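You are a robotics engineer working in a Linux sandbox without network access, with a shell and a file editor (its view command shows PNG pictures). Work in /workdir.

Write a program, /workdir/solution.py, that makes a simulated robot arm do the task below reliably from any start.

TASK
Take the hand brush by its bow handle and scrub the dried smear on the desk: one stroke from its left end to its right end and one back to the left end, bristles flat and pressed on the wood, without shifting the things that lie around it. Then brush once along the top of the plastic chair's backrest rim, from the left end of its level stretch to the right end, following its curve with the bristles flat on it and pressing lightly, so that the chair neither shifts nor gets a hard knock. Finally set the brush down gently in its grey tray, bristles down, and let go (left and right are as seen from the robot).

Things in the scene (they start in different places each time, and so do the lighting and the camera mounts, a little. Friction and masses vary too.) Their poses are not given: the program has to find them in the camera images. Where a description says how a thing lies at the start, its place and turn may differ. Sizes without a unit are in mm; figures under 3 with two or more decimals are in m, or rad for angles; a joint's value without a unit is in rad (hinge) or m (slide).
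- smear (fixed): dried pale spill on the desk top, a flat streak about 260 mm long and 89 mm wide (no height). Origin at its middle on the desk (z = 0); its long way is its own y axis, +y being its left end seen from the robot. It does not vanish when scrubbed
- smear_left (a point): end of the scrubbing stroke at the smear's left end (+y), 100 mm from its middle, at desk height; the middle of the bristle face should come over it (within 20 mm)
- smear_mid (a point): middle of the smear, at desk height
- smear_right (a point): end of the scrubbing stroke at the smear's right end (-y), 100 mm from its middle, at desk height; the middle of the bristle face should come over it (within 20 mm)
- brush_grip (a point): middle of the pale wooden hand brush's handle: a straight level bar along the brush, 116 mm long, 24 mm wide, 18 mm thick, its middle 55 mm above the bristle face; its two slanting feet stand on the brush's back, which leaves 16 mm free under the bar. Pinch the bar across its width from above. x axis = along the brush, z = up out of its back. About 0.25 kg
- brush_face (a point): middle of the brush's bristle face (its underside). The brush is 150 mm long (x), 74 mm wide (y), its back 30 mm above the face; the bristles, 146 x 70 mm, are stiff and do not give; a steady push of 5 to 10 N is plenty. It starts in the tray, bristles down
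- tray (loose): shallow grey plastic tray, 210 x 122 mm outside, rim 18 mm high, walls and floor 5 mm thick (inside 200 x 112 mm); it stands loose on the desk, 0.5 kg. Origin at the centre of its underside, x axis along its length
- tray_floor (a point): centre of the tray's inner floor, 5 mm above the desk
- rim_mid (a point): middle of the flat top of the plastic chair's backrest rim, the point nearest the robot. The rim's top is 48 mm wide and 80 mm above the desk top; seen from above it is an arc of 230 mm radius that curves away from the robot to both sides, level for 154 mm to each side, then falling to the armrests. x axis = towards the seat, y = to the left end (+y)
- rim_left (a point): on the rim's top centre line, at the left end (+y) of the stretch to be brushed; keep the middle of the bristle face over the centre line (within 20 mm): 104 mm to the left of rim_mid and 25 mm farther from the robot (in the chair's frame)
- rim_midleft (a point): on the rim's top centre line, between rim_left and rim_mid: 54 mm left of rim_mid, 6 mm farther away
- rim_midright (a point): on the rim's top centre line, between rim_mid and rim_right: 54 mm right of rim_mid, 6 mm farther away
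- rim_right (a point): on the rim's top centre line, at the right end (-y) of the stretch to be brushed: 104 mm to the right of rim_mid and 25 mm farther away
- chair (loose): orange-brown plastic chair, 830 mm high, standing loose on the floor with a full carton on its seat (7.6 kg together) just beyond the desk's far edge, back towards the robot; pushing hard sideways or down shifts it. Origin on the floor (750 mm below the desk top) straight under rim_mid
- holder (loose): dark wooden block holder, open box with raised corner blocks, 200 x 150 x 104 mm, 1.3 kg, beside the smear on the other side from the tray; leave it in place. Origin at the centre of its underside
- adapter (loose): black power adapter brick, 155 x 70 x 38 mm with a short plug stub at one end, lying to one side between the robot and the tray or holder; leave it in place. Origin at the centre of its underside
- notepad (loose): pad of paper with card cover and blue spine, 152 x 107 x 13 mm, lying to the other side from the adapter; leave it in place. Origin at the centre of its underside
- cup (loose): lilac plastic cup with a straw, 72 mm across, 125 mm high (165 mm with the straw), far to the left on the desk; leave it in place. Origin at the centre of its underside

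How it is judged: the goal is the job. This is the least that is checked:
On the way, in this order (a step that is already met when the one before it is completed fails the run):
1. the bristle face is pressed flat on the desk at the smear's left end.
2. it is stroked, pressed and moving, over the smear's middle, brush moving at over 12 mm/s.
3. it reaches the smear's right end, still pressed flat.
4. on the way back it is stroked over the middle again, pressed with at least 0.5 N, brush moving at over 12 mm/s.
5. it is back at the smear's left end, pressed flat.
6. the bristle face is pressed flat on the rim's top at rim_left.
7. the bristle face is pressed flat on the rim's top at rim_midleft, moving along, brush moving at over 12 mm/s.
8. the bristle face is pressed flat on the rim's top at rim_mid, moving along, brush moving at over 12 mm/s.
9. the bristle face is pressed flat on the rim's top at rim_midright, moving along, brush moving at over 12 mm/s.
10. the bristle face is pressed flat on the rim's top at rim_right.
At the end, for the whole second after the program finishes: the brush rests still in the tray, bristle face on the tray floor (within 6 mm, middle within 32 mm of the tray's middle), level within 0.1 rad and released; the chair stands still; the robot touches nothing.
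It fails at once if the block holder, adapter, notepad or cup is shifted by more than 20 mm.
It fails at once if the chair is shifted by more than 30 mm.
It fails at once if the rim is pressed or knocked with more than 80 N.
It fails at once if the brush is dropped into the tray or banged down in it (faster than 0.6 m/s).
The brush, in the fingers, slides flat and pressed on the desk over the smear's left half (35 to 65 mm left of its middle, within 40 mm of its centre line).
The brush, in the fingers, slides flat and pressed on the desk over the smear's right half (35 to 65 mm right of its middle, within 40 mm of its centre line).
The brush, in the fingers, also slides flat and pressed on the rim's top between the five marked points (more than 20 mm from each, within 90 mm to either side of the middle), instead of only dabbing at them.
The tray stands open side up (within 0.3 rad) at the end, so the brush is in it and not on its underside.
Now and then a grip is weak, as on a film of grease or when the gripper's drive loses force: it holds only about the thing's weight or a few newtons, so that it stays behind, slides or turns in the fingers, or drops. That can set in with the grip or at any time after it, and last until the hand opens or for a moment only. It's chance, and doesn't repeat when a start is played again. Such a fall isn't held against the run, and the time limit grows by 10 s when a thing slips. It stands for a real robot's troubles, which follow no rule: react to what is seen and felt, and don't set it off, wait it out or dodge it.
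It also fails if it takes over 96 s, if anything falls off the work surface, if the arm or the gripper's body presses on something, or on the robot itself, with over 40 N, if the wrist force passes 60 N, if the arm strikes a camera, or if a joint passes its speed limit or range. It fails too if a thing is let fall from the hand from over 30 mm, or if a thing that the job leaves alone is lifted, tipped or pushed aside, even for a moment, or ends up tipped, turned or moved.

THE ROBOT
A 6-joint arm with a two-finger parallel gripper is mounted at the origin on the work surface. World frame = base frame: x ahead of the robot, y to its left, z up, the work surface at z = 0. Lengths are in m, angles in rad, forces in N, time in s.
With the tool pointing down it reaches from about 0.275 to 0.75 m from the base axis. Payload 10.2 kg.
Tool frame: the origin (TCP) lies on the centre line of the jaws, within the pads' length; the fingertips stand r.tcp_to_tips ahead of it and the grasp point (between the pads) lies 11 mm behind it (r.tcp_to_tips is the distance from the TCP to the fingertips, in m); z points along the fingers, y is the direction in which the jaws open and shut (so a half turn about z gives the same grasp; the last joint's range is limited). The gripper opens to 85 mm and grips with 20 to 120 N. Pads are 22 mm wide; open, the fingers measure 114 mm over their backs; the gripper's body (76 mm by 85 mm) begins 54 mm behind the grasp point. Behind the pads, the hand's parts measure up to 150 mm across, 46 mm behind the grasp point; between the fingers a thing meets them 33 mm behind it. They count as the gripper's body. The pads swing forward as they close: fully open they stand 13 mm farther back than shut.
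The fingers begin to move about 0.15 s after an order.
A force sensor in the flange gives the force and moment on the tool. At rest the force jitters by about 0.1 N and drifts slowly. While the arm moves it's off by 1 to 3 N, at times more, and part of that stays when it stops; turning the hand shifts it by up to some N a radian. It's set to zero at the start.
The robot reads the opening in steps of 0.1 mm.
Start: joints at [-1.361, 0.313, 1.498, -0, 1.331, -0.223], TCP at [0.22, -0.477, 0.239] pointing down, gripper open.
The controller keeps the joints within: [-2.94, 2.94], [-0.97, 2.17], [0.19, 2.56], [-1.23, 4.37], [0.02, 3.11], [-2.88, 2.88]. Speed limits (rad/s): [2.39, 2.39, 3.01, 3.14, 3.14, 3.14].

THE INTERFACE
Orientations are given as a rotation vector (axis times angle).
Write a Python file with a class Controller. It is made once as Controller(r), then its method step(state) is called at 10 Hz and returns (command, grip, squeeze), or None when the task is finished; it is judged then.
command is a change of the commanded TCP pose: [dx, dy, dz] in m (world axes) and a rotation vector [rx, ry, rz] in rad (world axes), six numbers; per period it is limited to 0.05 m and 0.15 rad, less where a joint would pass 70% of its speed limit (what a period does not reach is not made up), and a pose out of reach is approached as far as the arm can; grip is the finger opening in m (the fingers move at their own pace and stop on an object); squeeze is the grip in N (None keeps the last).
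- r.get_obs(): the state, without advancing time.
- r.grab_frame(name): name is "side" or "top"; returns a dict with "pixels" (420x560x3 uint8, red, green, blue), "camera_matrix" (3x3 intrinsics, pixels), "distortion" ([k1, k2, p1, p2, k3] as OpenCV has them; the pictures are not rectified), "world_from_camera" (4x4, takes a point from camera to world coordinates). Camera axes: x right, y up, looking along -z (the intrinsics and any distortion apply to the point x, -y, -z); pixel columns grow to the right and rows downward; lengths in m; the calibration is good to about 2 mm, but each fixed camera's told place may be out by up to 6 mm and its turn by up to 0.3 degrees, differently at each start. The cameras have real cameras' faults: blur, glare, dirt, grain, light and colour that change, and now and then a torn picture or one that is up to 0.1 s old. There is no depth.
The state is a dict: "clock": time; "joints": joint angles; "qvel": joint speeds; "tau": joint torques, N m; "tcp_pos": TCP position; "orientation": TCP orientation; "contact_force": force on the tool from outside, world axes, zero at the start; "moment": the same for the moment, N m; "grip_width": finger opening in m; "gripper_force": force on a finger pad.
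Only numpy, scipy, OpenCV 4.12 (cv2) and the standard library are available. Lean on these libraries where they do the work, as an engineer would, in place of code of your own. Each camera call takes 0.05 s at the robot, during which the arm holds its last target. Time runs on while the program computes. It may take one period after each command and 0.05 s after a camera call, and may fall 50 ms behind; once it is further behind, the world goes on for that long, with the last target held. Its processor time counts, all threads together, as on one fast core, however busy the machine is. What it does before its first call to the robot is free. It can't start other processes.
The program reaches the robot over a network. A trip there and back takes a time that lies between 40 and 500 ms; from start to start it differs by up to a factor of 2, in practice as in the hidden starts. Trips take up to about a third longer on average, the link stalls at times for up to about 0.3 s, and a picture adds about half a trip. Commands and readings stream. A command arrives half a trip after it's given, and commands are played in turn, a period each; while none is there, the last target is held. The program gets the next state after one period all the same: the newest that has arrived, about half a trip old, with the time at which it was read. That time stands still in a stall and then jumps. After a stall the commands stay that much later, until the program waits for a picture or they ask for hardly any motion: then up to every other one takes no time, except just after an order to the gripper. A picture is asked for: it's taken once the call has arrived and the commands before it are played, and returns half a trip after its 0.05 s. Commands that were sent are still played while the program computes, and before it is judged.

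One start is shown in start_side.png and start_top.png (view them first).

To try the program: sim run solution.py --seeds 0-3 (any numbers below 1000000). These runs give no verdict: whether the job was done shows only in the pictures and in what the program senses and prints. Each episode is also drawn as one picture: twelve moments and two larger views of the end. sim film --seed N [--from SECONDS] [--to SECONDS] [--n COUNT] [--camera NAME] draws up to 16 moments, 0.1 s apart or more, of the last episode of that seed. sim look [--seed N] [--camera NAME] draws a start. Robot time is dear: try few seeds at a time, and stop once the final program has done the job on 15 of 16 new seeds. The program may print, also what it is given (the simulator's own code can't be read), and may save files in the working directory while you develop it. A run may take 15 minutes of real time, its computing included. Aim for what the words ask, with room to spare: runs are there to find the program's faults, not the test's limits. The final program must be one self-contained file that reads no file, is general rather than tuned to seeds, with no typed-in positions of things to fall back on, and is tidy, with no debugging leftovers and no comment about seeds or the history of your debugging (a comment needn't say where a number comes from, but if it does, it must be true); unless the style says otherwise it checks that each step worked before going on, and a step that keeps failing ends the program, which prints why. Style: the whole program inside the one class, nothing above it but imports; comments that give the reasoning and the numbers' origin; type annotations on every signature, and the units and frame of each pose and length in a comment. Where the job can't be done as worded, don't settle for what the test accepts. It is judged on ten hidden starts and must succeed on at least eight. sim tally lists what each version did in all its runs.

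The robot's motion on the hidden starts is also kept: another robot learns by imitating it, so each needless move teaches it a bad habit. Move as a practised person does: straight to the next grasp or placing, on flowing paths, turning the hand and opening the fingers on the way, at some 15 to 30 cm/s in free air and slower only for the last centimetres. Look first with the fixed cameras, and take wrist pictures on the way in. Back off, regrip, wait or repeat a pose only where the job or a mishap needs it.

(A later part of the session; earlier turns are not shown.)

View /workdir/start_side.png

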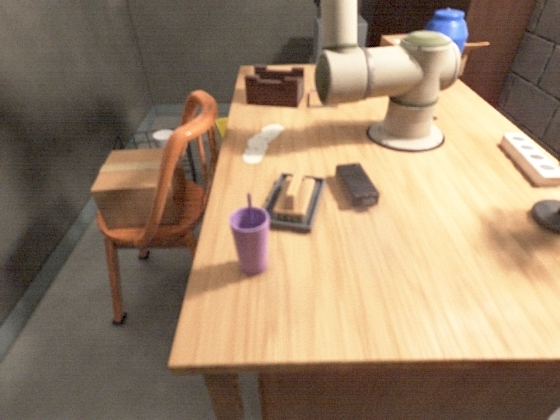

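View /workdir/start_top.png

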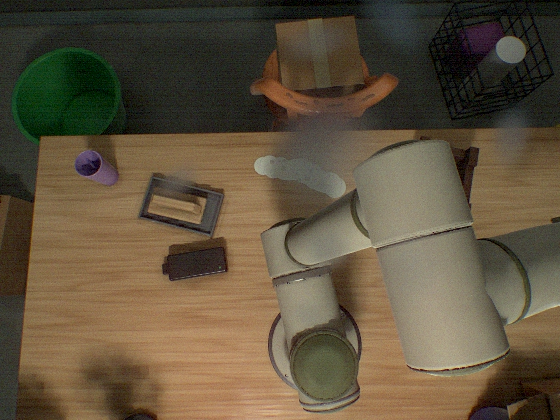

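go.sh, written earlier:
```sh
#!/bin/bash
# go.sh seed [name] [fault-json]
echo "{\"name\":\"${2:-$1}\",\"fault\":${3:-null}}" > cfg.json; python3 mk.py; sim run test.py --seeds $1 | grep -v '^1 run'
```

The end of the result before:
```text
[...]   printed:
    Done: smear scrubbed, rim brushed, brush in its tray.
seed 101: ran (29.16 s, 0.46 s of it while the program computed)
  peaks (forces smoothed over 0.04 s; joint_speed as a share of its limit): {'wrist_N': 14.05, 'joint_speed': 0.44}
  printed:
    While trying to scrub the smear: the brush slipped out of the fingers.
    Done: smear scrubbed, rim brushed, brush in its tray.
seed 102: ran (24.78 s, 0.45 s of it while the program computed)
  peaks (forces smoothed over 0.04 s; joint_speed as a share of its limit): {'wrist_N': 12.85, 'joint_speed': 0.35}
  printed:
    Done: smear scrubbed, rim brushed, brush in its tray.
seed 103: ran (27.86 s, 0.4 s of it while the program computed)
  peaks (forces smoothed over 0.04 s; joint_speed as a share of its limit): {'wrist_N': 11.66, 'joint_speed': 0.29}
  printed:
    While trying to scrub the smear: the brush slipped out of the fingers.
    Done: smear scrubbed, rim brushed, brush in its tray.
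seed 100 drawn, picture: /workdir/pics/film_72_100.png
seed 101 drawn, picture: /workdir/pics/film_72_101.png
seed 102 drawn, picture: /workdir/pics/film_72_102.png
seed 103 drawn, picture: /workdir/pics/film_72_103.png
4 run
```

```bash
cd /workdir; sim film --seed 101 --from 4.5 --to 12 --n 16 --camera side; sim film --seed 103 --from 4 --to 11.5 --n 16 --camera side; ls -t pics | head -3
```

View /workdir/pics/film_72_101.png

View /workdir/pics/film_72_103.png

```text
picture: /workdir/pics/part_0_101.png
picture: /workdir/pics/part_1_103.png
part_1_103.png
part_0_101.png
film_72_103.png
```

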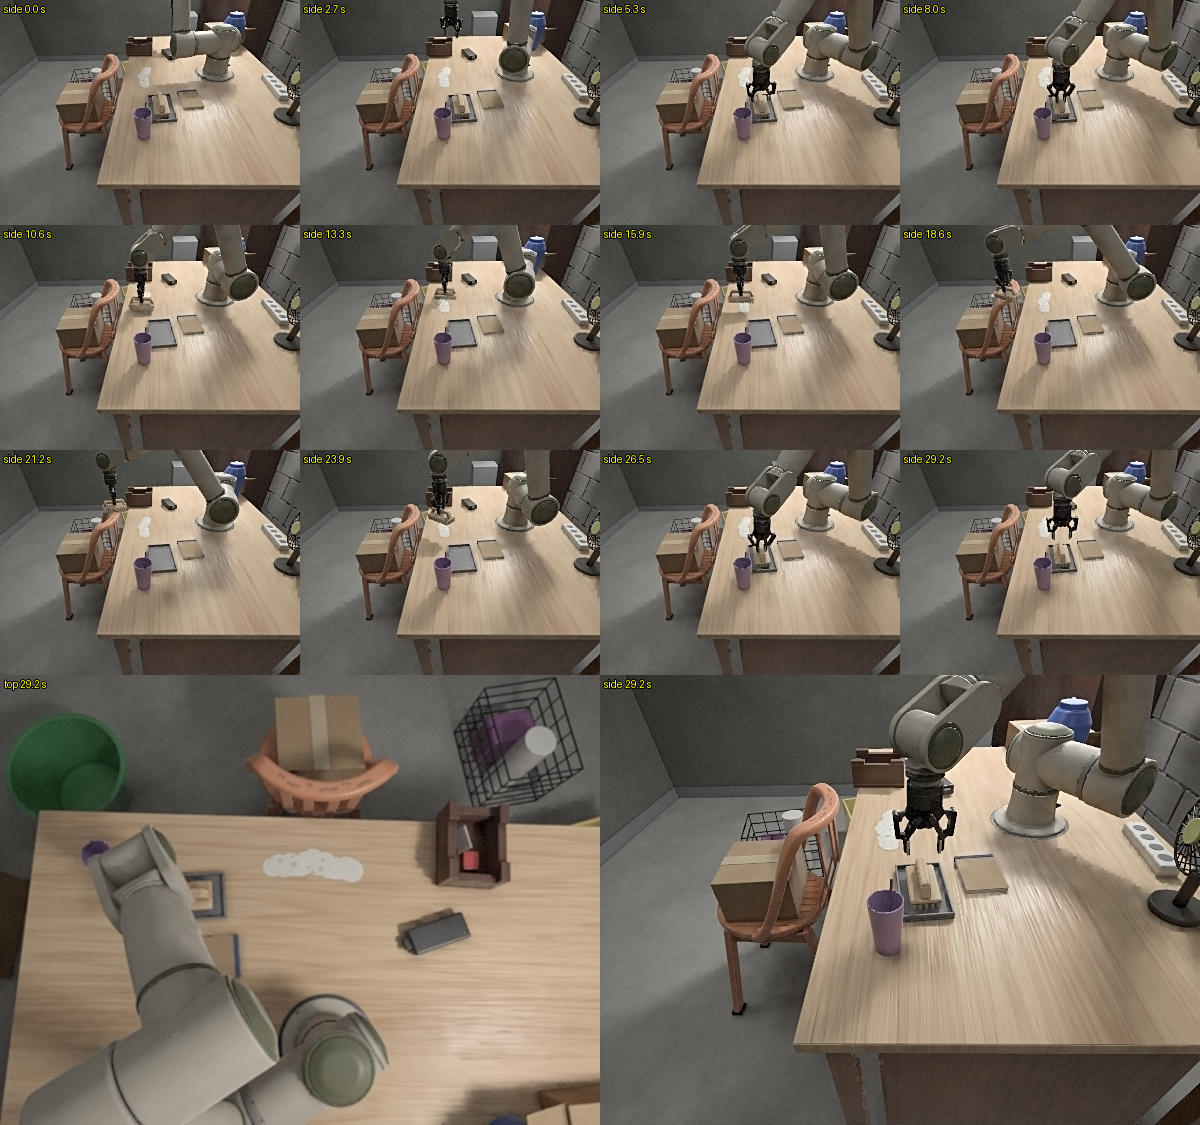

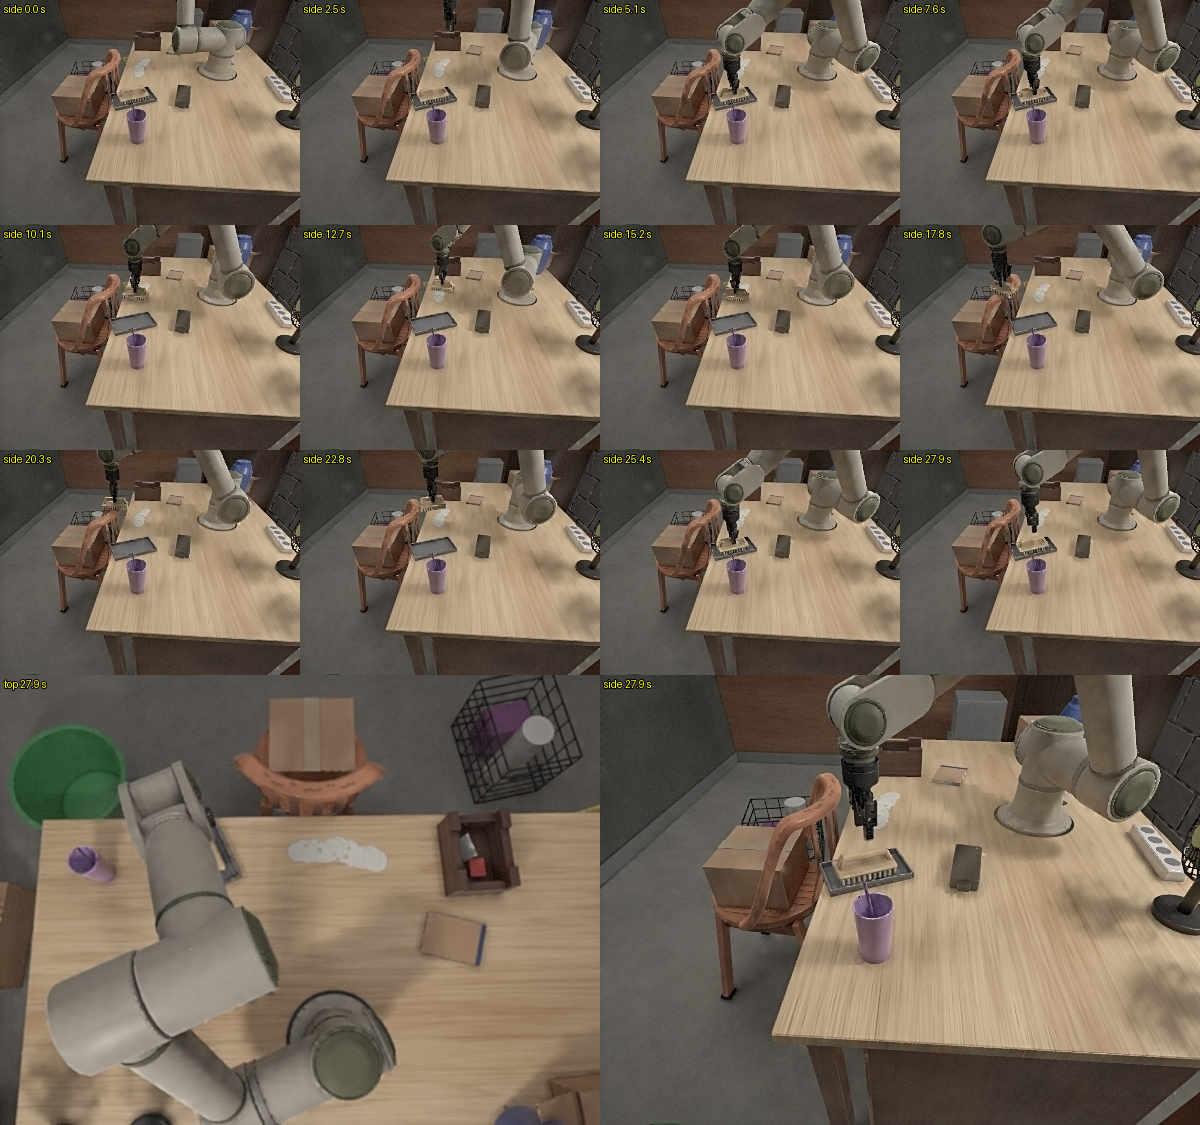

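```bash
cd /workdir; ./go.sh 101; ./go.sh 103; python3 - <<'E'
import pickle,numpy as np
for n in ('101','103','t1','t2'):
    L=pickle.load(open(f'logs/{n}.pkl','rb'))['log']
    g=[s['gripper_force'] for s,c,w,p,r in L if w.endswith(('carry','stroke'))]
    out=[n,'pad min/max',round(min(g),1),round(max(g),1)]
    for ph,lv in (('scrub/stroke',0),('brush_rim/stroke',.08)):
        a=np.array([(p,(s['tcp_pos'][2]-r-lv)*1000) for s,c,w,p,r in L if w==ph]); out+=[ph,a.min(0).round(2),a.max(0).round(2)]
    print(*out)
E
```

```text
seed 101: ran (26.95 s, 0.47 s of it while the program computed)
  peaks (forces smoothed over 0.04 s; joint_speed as a share of its limit): {'wrist_N': 14.05, 'joint_speed': 0.44}
  printed:
    Done: smear scrubbed, rim brushed, brush in its tray.
seed 101 drawn, picture: /workdir/pics/film_73_101.png
seed 103: ran (25.14 s, 0.38 s of it while the program computed)
  peaks (forces smoothed over 0.04 s; joint_speed as a share of its limit): {'wrist_N': 8.62, 'joint_speed': 0.29}
  printed:
    Done: smear scrubbed, rim brushed, brush in its tray.
seed 103 drawn, picture: /workdir/pics/film_74_103.png
101 pad min/max 20.9 22.2 scrub/stroke [ 6.04 -0.03] [ 1.1e+01 -1.0e-02] brush_rim/stroke [5.25 0.02] [8.62 0.07]
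103 pad min/max 21.4 22.7 scrub/stroke [ 6.3  -0.04] [ 9.49 -0.02] brush_rim/stroke [ 5.08 -0.01] [7.12 0.06]
t1 pad min/max 21.2 22.9 scrub/stroke [ 3.63 -0.06] [ 1.171e+01 -1.000e-02] brush_rim/stroke [ 5.17 -0.02] [8.09 0.04]
t2 pad min/max 21.2 22.8 scrub/stroke [ 2.4  -0.05] [1.183e+01 1.000e-02] brush_rim/stroke [4.07 0.  ] [7.9  0.05]
```

```bash
cd /workdir; sim run solution.py --seeds 104-109 | grep -v -e printed: -e drawn; sim run solution.py --seeds 110-115 | grep -v -e printed: -e drawn; ls -t pics | head -13
```

```text
seed 104: ran (24.22 s, 0.42 s of it while the program computed)
  peaks (forces smoothed over 0.04 s; joint_speed as a share of its limit): {'wrist_N': 8.01, 'joint_speed': 0.37}
    Done: smear scrubbed, rim brushed, brush in its tray.
seed 105: ran (23.73 s, 0.32 s of it while the program computed)
  peaks (forces smoothed over 0.04 s; joint_speed as a share of its limit): {'wrist_N': 11.49, 'joint_speed': 0.41}
    Done: smear scrubbed, rim brushed, brush in its tray.
seed 106: ran (25.83 s, 0.47 s of it while the program computed)
  peaks (forces smoothed over 0.04 s; joint_speed as a share of its limit): {'wrist_N': 10.69, 'joint_speed': 0.31}
    Done: smear scrubbed, rim brushed, brush in its tray.
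seed 107: ran (25.96 s, 0.36 s of it while the program computed)
  peaks (forces smoothed over 0.04 s; joint_speed as a share of its limit): {'wrist_N': 9.45, 'joint_speed': 0.28}
    While trying to scrub the smear: the brush slipped out of the fingers.
    Done: smear scrubbed, rim brushed, brush in its tray.
seed 108: ran (24.33 s, 0.33 s of it while the program computed)
  peaks (forces smoothed over 0.04 s; joint_speed as a share of its limit): {'wrist_N': 11.43, 'joint_speed': 0.35}
    Done: smear scrubbed, rim brushed, brush in its tray.
seed 109: ran (26.22 s, 0.47 s of it while the program computed)
  peaks (forces smoothed over 0.04 s; joint_speed as a share of its limit): {'wrist_N': 10.3, 'joint_speed': 0.31}
    The tray lies at the smear's very end: the brush may have to nudge it aside.
    Done: smear scrubbed, rim brushed, brush in its tray.
6 run
seed 110: ran (26.92 s, 0.4 s of it while the program computed)
  peaks (forces smoothed over 0.04 s; joint_speed as a share of its limit): {'wrist_N': 9.96, 'joint_speed': 0.29}
    Done: smear scrubbed, rim brushed, brush in its tray.
seed 111: ran (25.69 s, 0.41 s of it while the program computed)
  peaks (forces smoothed over 0.04 s; joint_speed as a share of its limit): {'wrist_N': 10.94, 'joint_speed': 0.32}
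    Done: smear scrubbed, rim brushed, brush in its tray.
seed 112: ran (23.72 s, 0.25 s of it while the program computed)
  peaks (forces smoothed over 0.04 s; joint_speed as a share of its limit): {'wrist_N': 8.4, 'joint_speed': 0.39}
    Done: smear scrubbed, rim brushed, brush in its tray.
seed 113: ran (26.72 s, 0.35 s of it while the program computed)
  peaks (forces smoothed over 0.04 s; joint_speed as a share of its limit): {'wrist_N': 30.76, 'joint_speed': 0.31}
    The brush is slipping in the fingers: gripping again.
    Done: smear scrubbed, rim brushed, brush in its tray.
seed 114: ran (26.24 s, 0.47 s of it while the program computed)
  peaks (forces smoothed over 0.04 s; joint_speed as a share of its limit): {'wrist_N': 7.61, 'joint_speed': 0.43}
    Done: smear scrubbed, rim brushed, brush in its tray.
seed 115: ran (26.27 s, 0.42 s of it while the program computed)
  peaks (forces smoothed over 0.04 s; joint_speed as a share of its limit): {'wrist_N': 7.54, 'joint_speed': 0.3}
    Done: smear scrubbed, rim brushed, brush in its tray.
6 run
film_86_115.png
film_86_114.png
film_86_113.png
film_86_112.png
film_86_111.png
film_86_110.png
film_80_109.png
film_80_108.png
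film_80_107.png
film_80_106.png
film_80_105.png
film_80_104.png
film_74_103.png
```

```bash
cd /workdir; python3 - <<'E'
import cv2,glob,numpy as np
ims=[];df=[]
for s in range(100,116):
    f=sorted(glob.glob(f'pics/film_*_{s}.png'))[0]; I=cv2.imread(f)
    c=I[700:1000,690:1090].copy(); cv2.putText(c,str(s),(5,20),0,.7,(0,255,255),2); ims.append(c)
    a,b=I[10:160,40:240],I[460:610,940:1140]; df.append(cv2.resize(cv2.absdiff(a,b)*2,(400,300)))
for n,x in(('a',ims),('b',df)): cv2.imwrite(f'pics/{n}.png',np.vstack([np.hstack(x[i:i+4]) for i in range(0,16,4)]))
E
```

View /workdir/pics/a.png

View /workdir/pics/b.png

View /workdir/pics/film_80_109.png

View /workdir/pics/film_86_113.png

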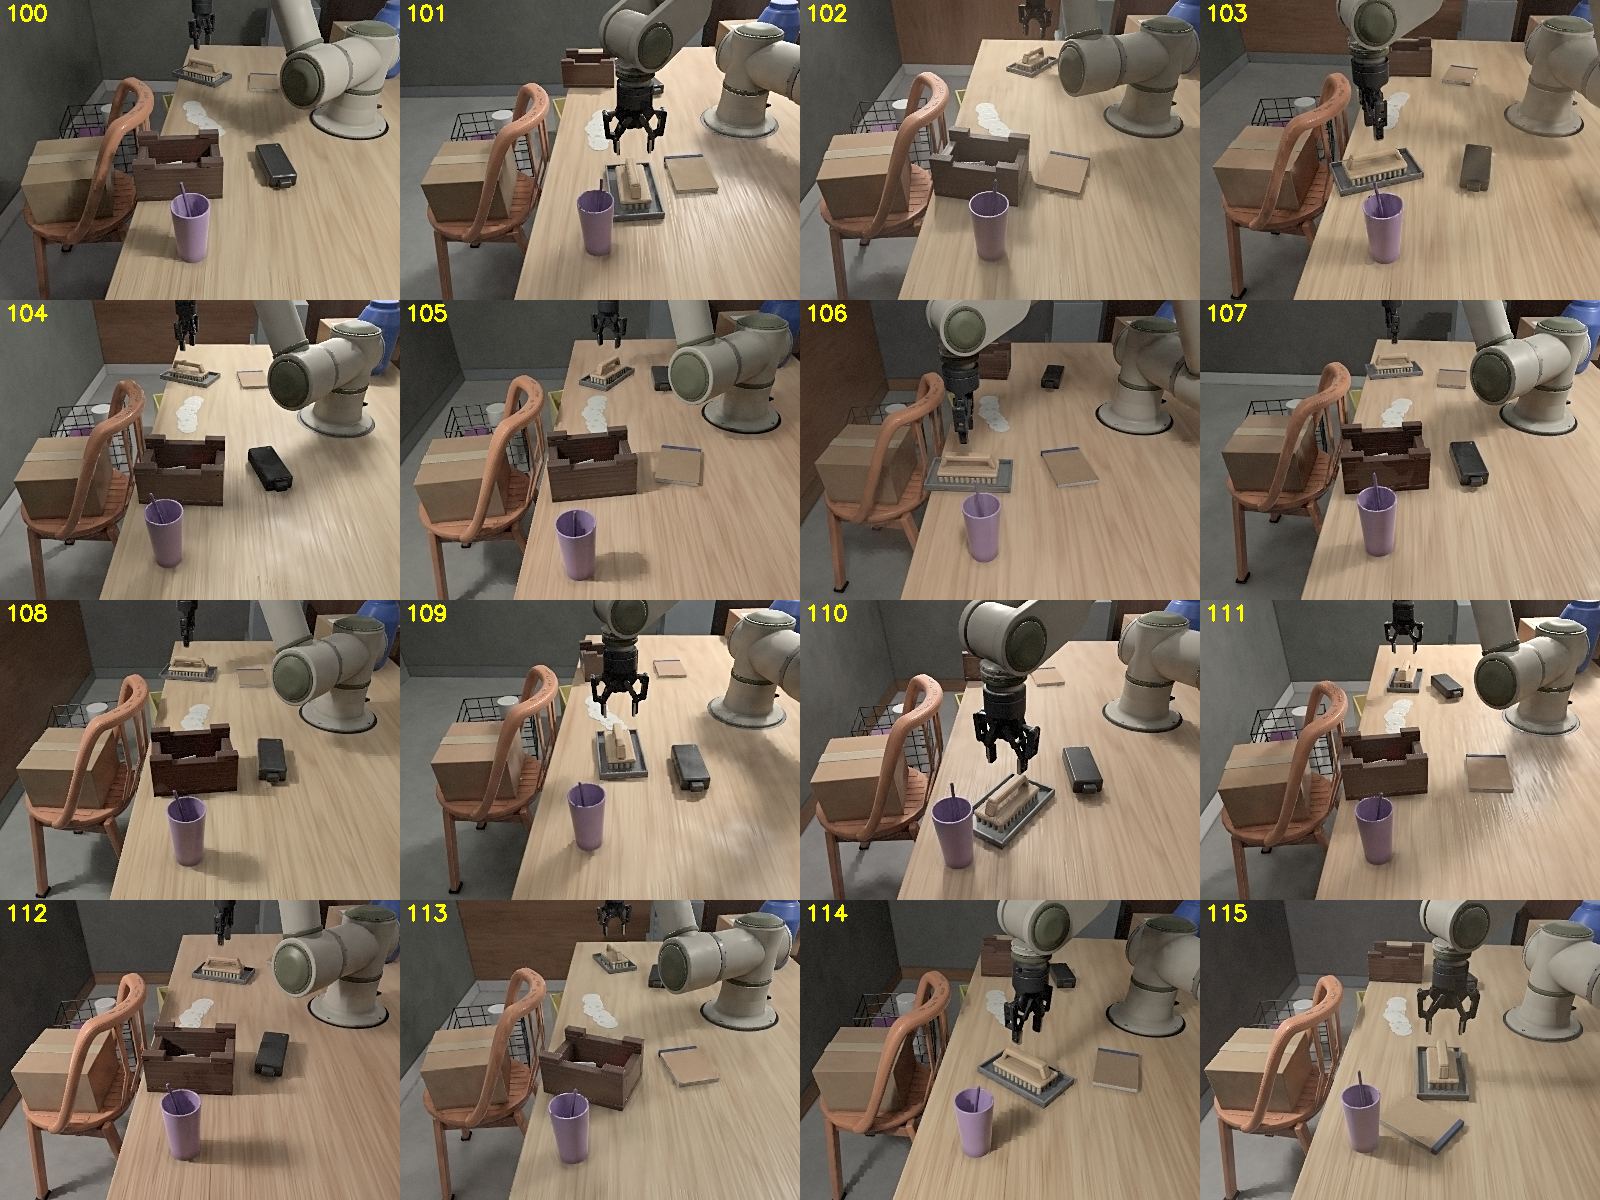

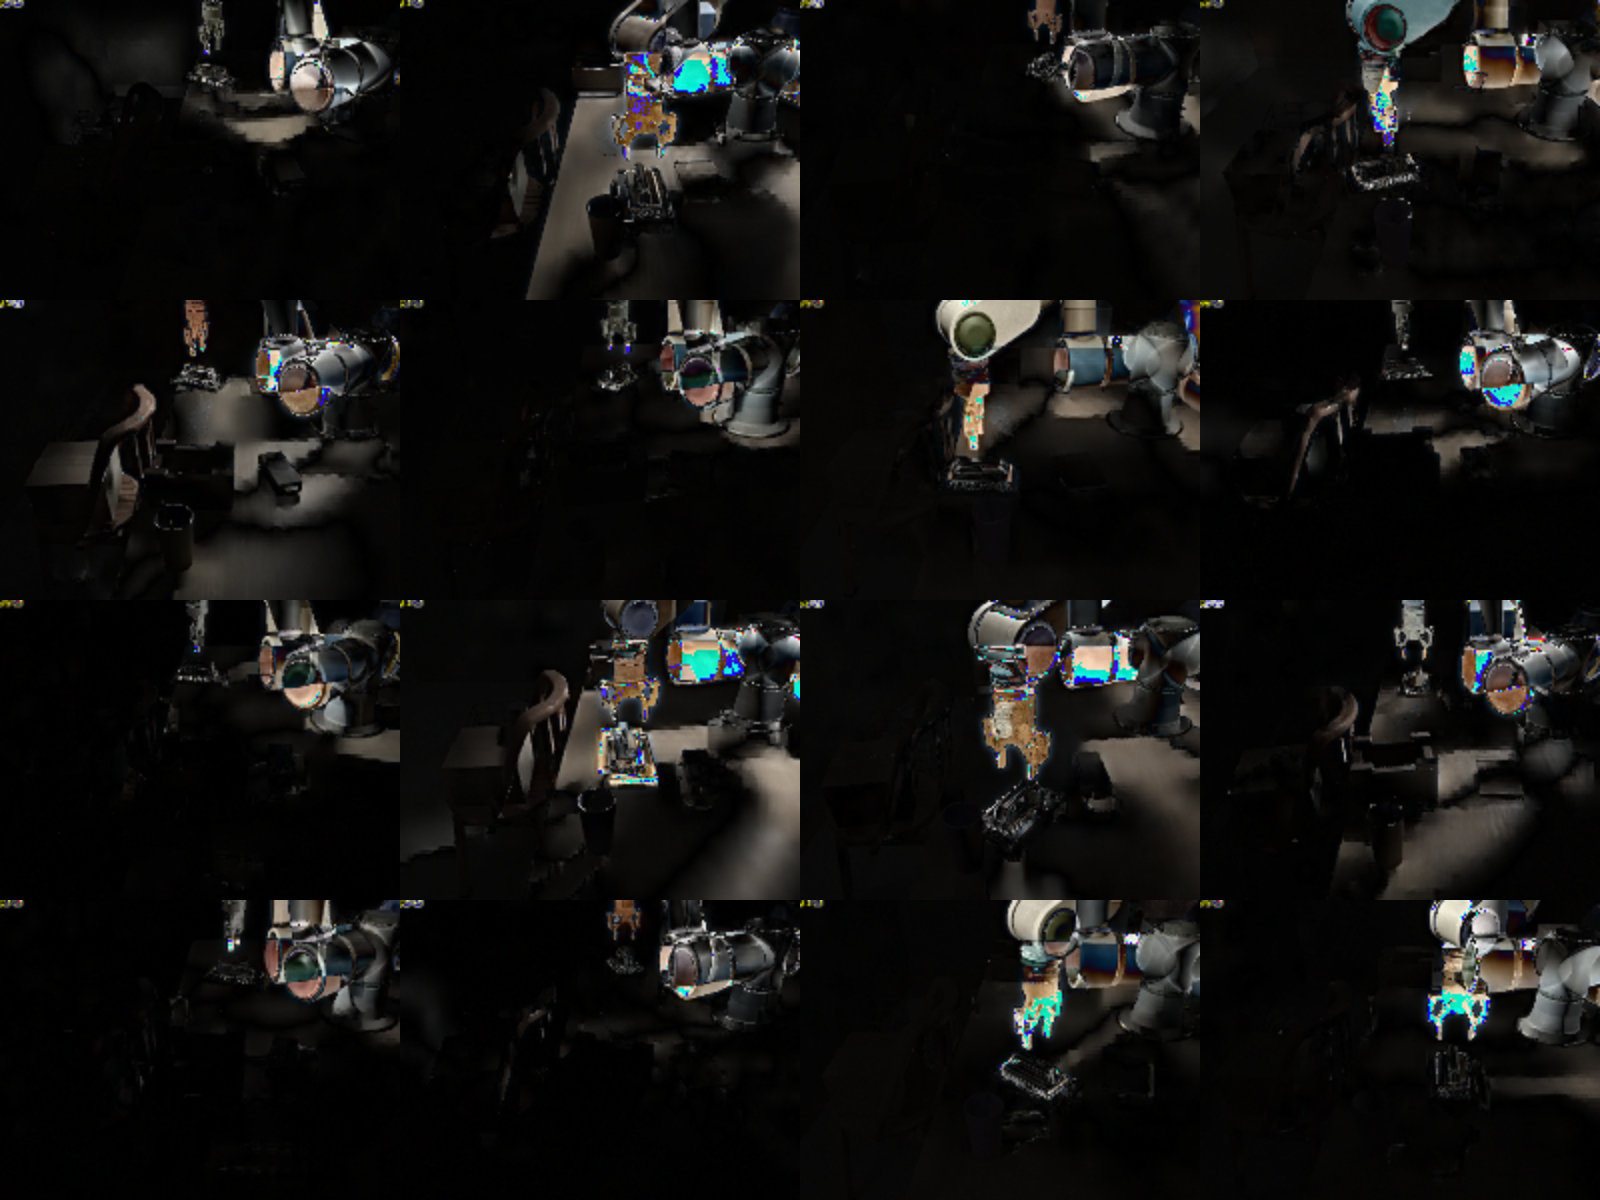

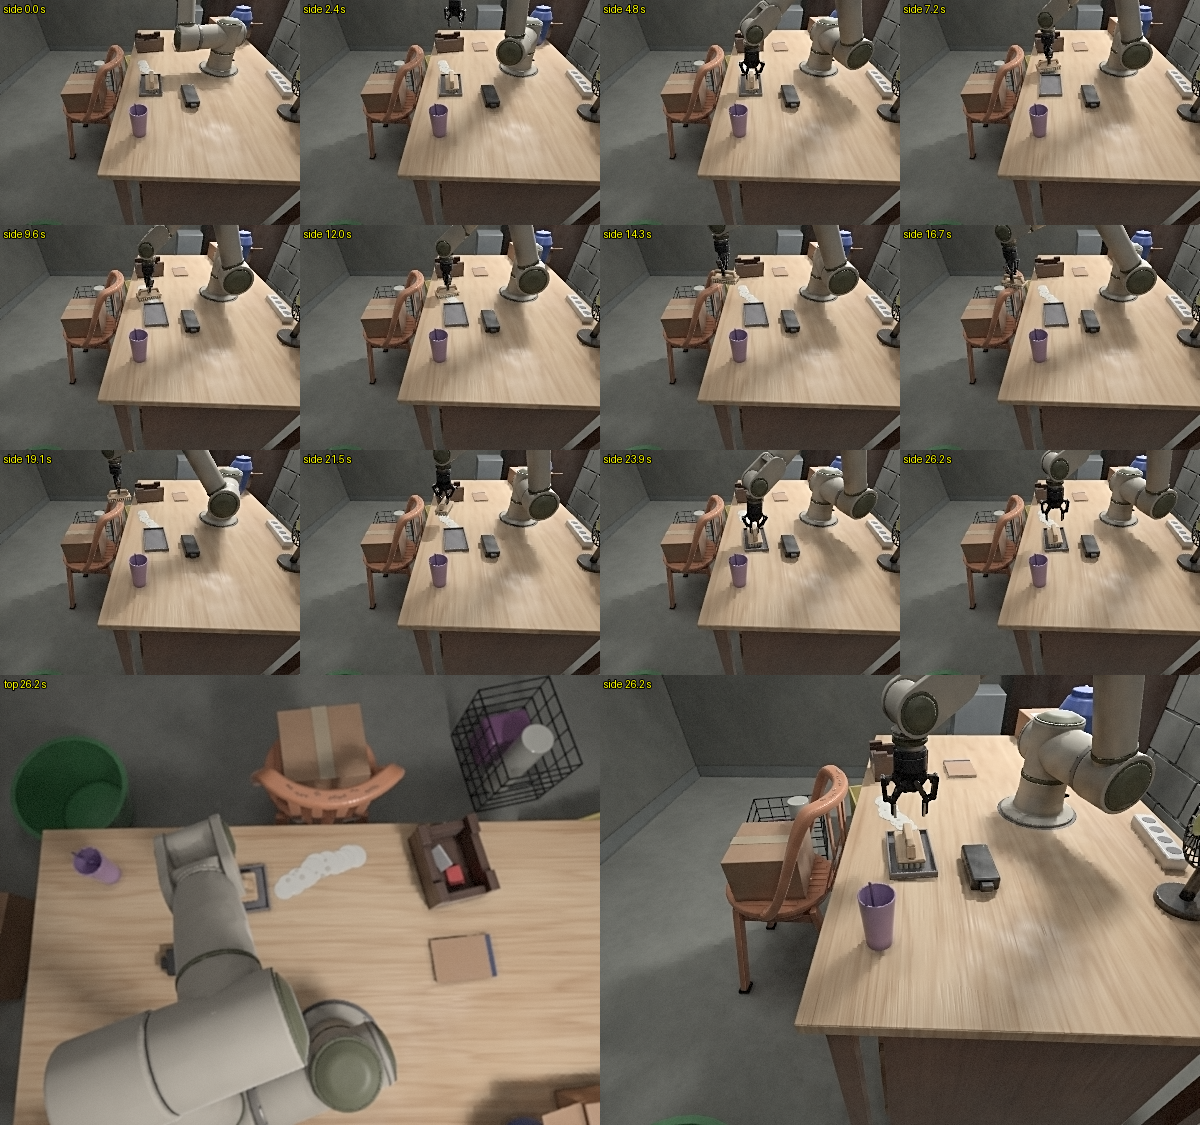

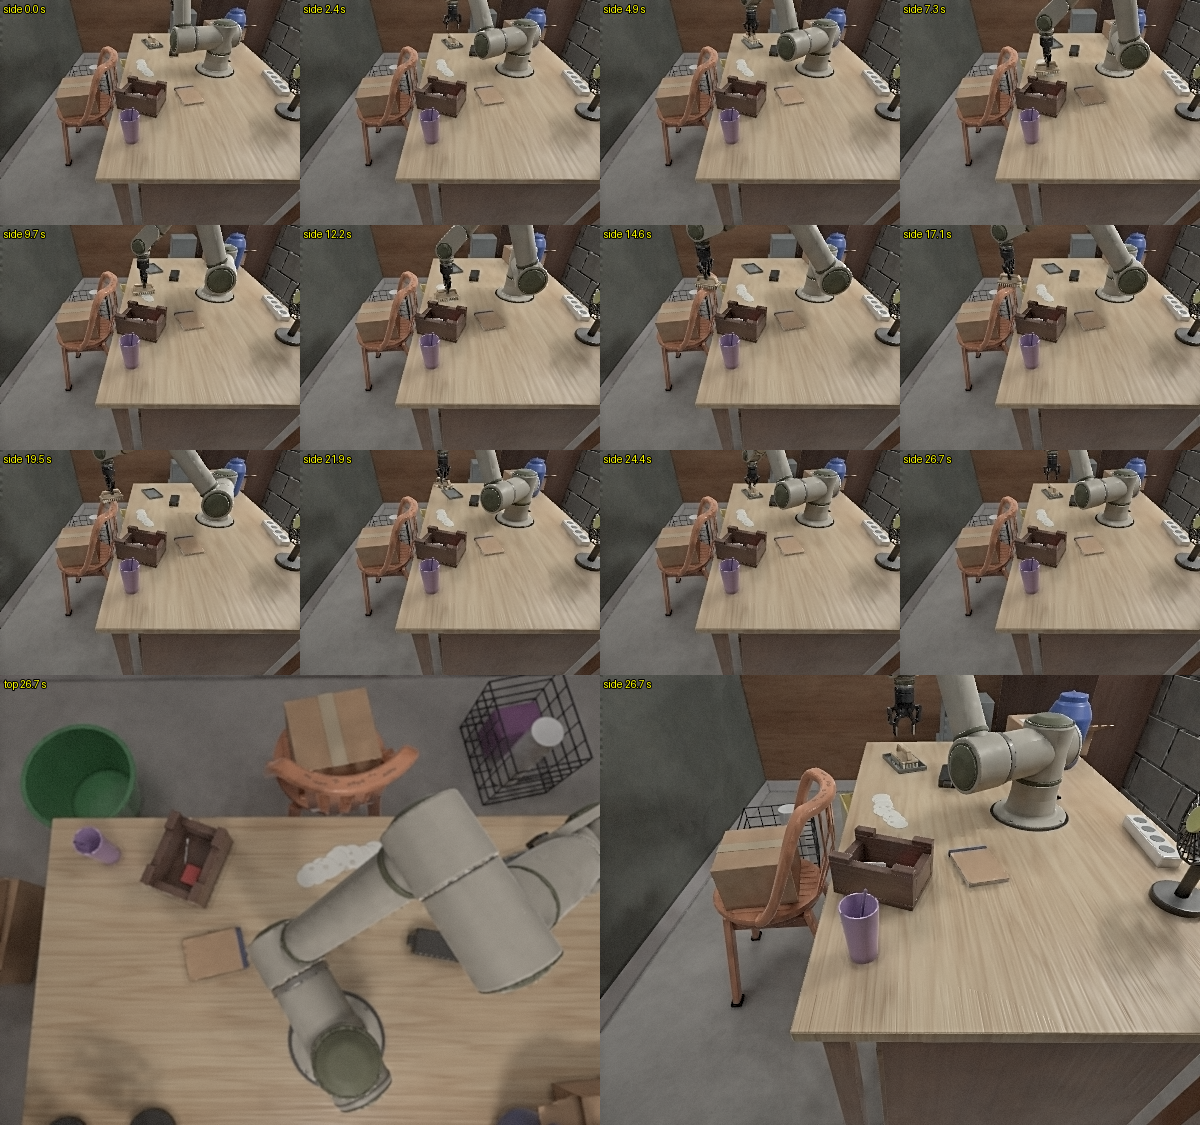

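```bash
cd /workdir; sim tally solution.py | tail -20; grep -n -i -E "seed|dbg|open\(|pickle" solution.py; wc -l solution.py
```

```text
version 1, probe.py: 1 runs, on seeds 0; peak wrist force 0 N, highest fall 0 mm, largest shift of a thing to be left alone 0 mm
version 2, probe.py: 15 runs, on seeds 1-15; peak wrist force 0 N, highest fall 0 mm, largest shift of a thing to be left alone 0 mm
version 3, probe2.py: 24 runs, on seeds 0,2,4,6,8,10-11,15-31; peak wrist force 20 N, highest fall 0 mm, largest shift of a thing to be left alone 0 mm
version 4, e1.py: 1 runs, on seeds 14; peak wrist force 10 N, highest fall 0 mm, largest shift of a thing to be left alone 0 mm
version 5, test.py: 1 runs, on seeds 6; peak wrist force 0 N, highest fall 0 mm, largest shift of a thing to be left alone 0 mm
version 6, test.py: 1 runs, on seeds 6; peak wrist force 10 N, highest fall 0 mm, largest shift of a thing to be left alone 0 mm
version 7, test.py: 14 runs, on seeds 3,6,8,11-12,18,40-43; peak wrist force 72 N, highest fall 75 mm, largest shift of a thing to be left alone 0 mm
version 8, test.py: 5 runs, on seeds 3,6,8,12,42; peak wrist force 60 N, highest fall 41 mm, largest shift of a thing to be left alone 0 mm
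version 9, test.py: 3 runs, on seeds 3,6,8; peak wrist force 55 N, highest fall 44 mm, largest shift of a thing to be left alone 0 mm
version 10, test.py: 3 runs, on seeds 2-3,7; peak wrist force 54 N, highest fall 0 mm, largest shift of a thing to be left alone 0 mm
version 11, solution.py as it stands: 16 runs, on seeds 100-115; peak wrist force 31 N, highest fall 0 mm, largest shift of a thing to be left alone 0 mm
version 12, test.py: 2 runs, on seeds 101,103; peak wrist force 14 N, highest fall 0 mm, largest shift of a thing to be left alone 0 mm
827 solution.py
```

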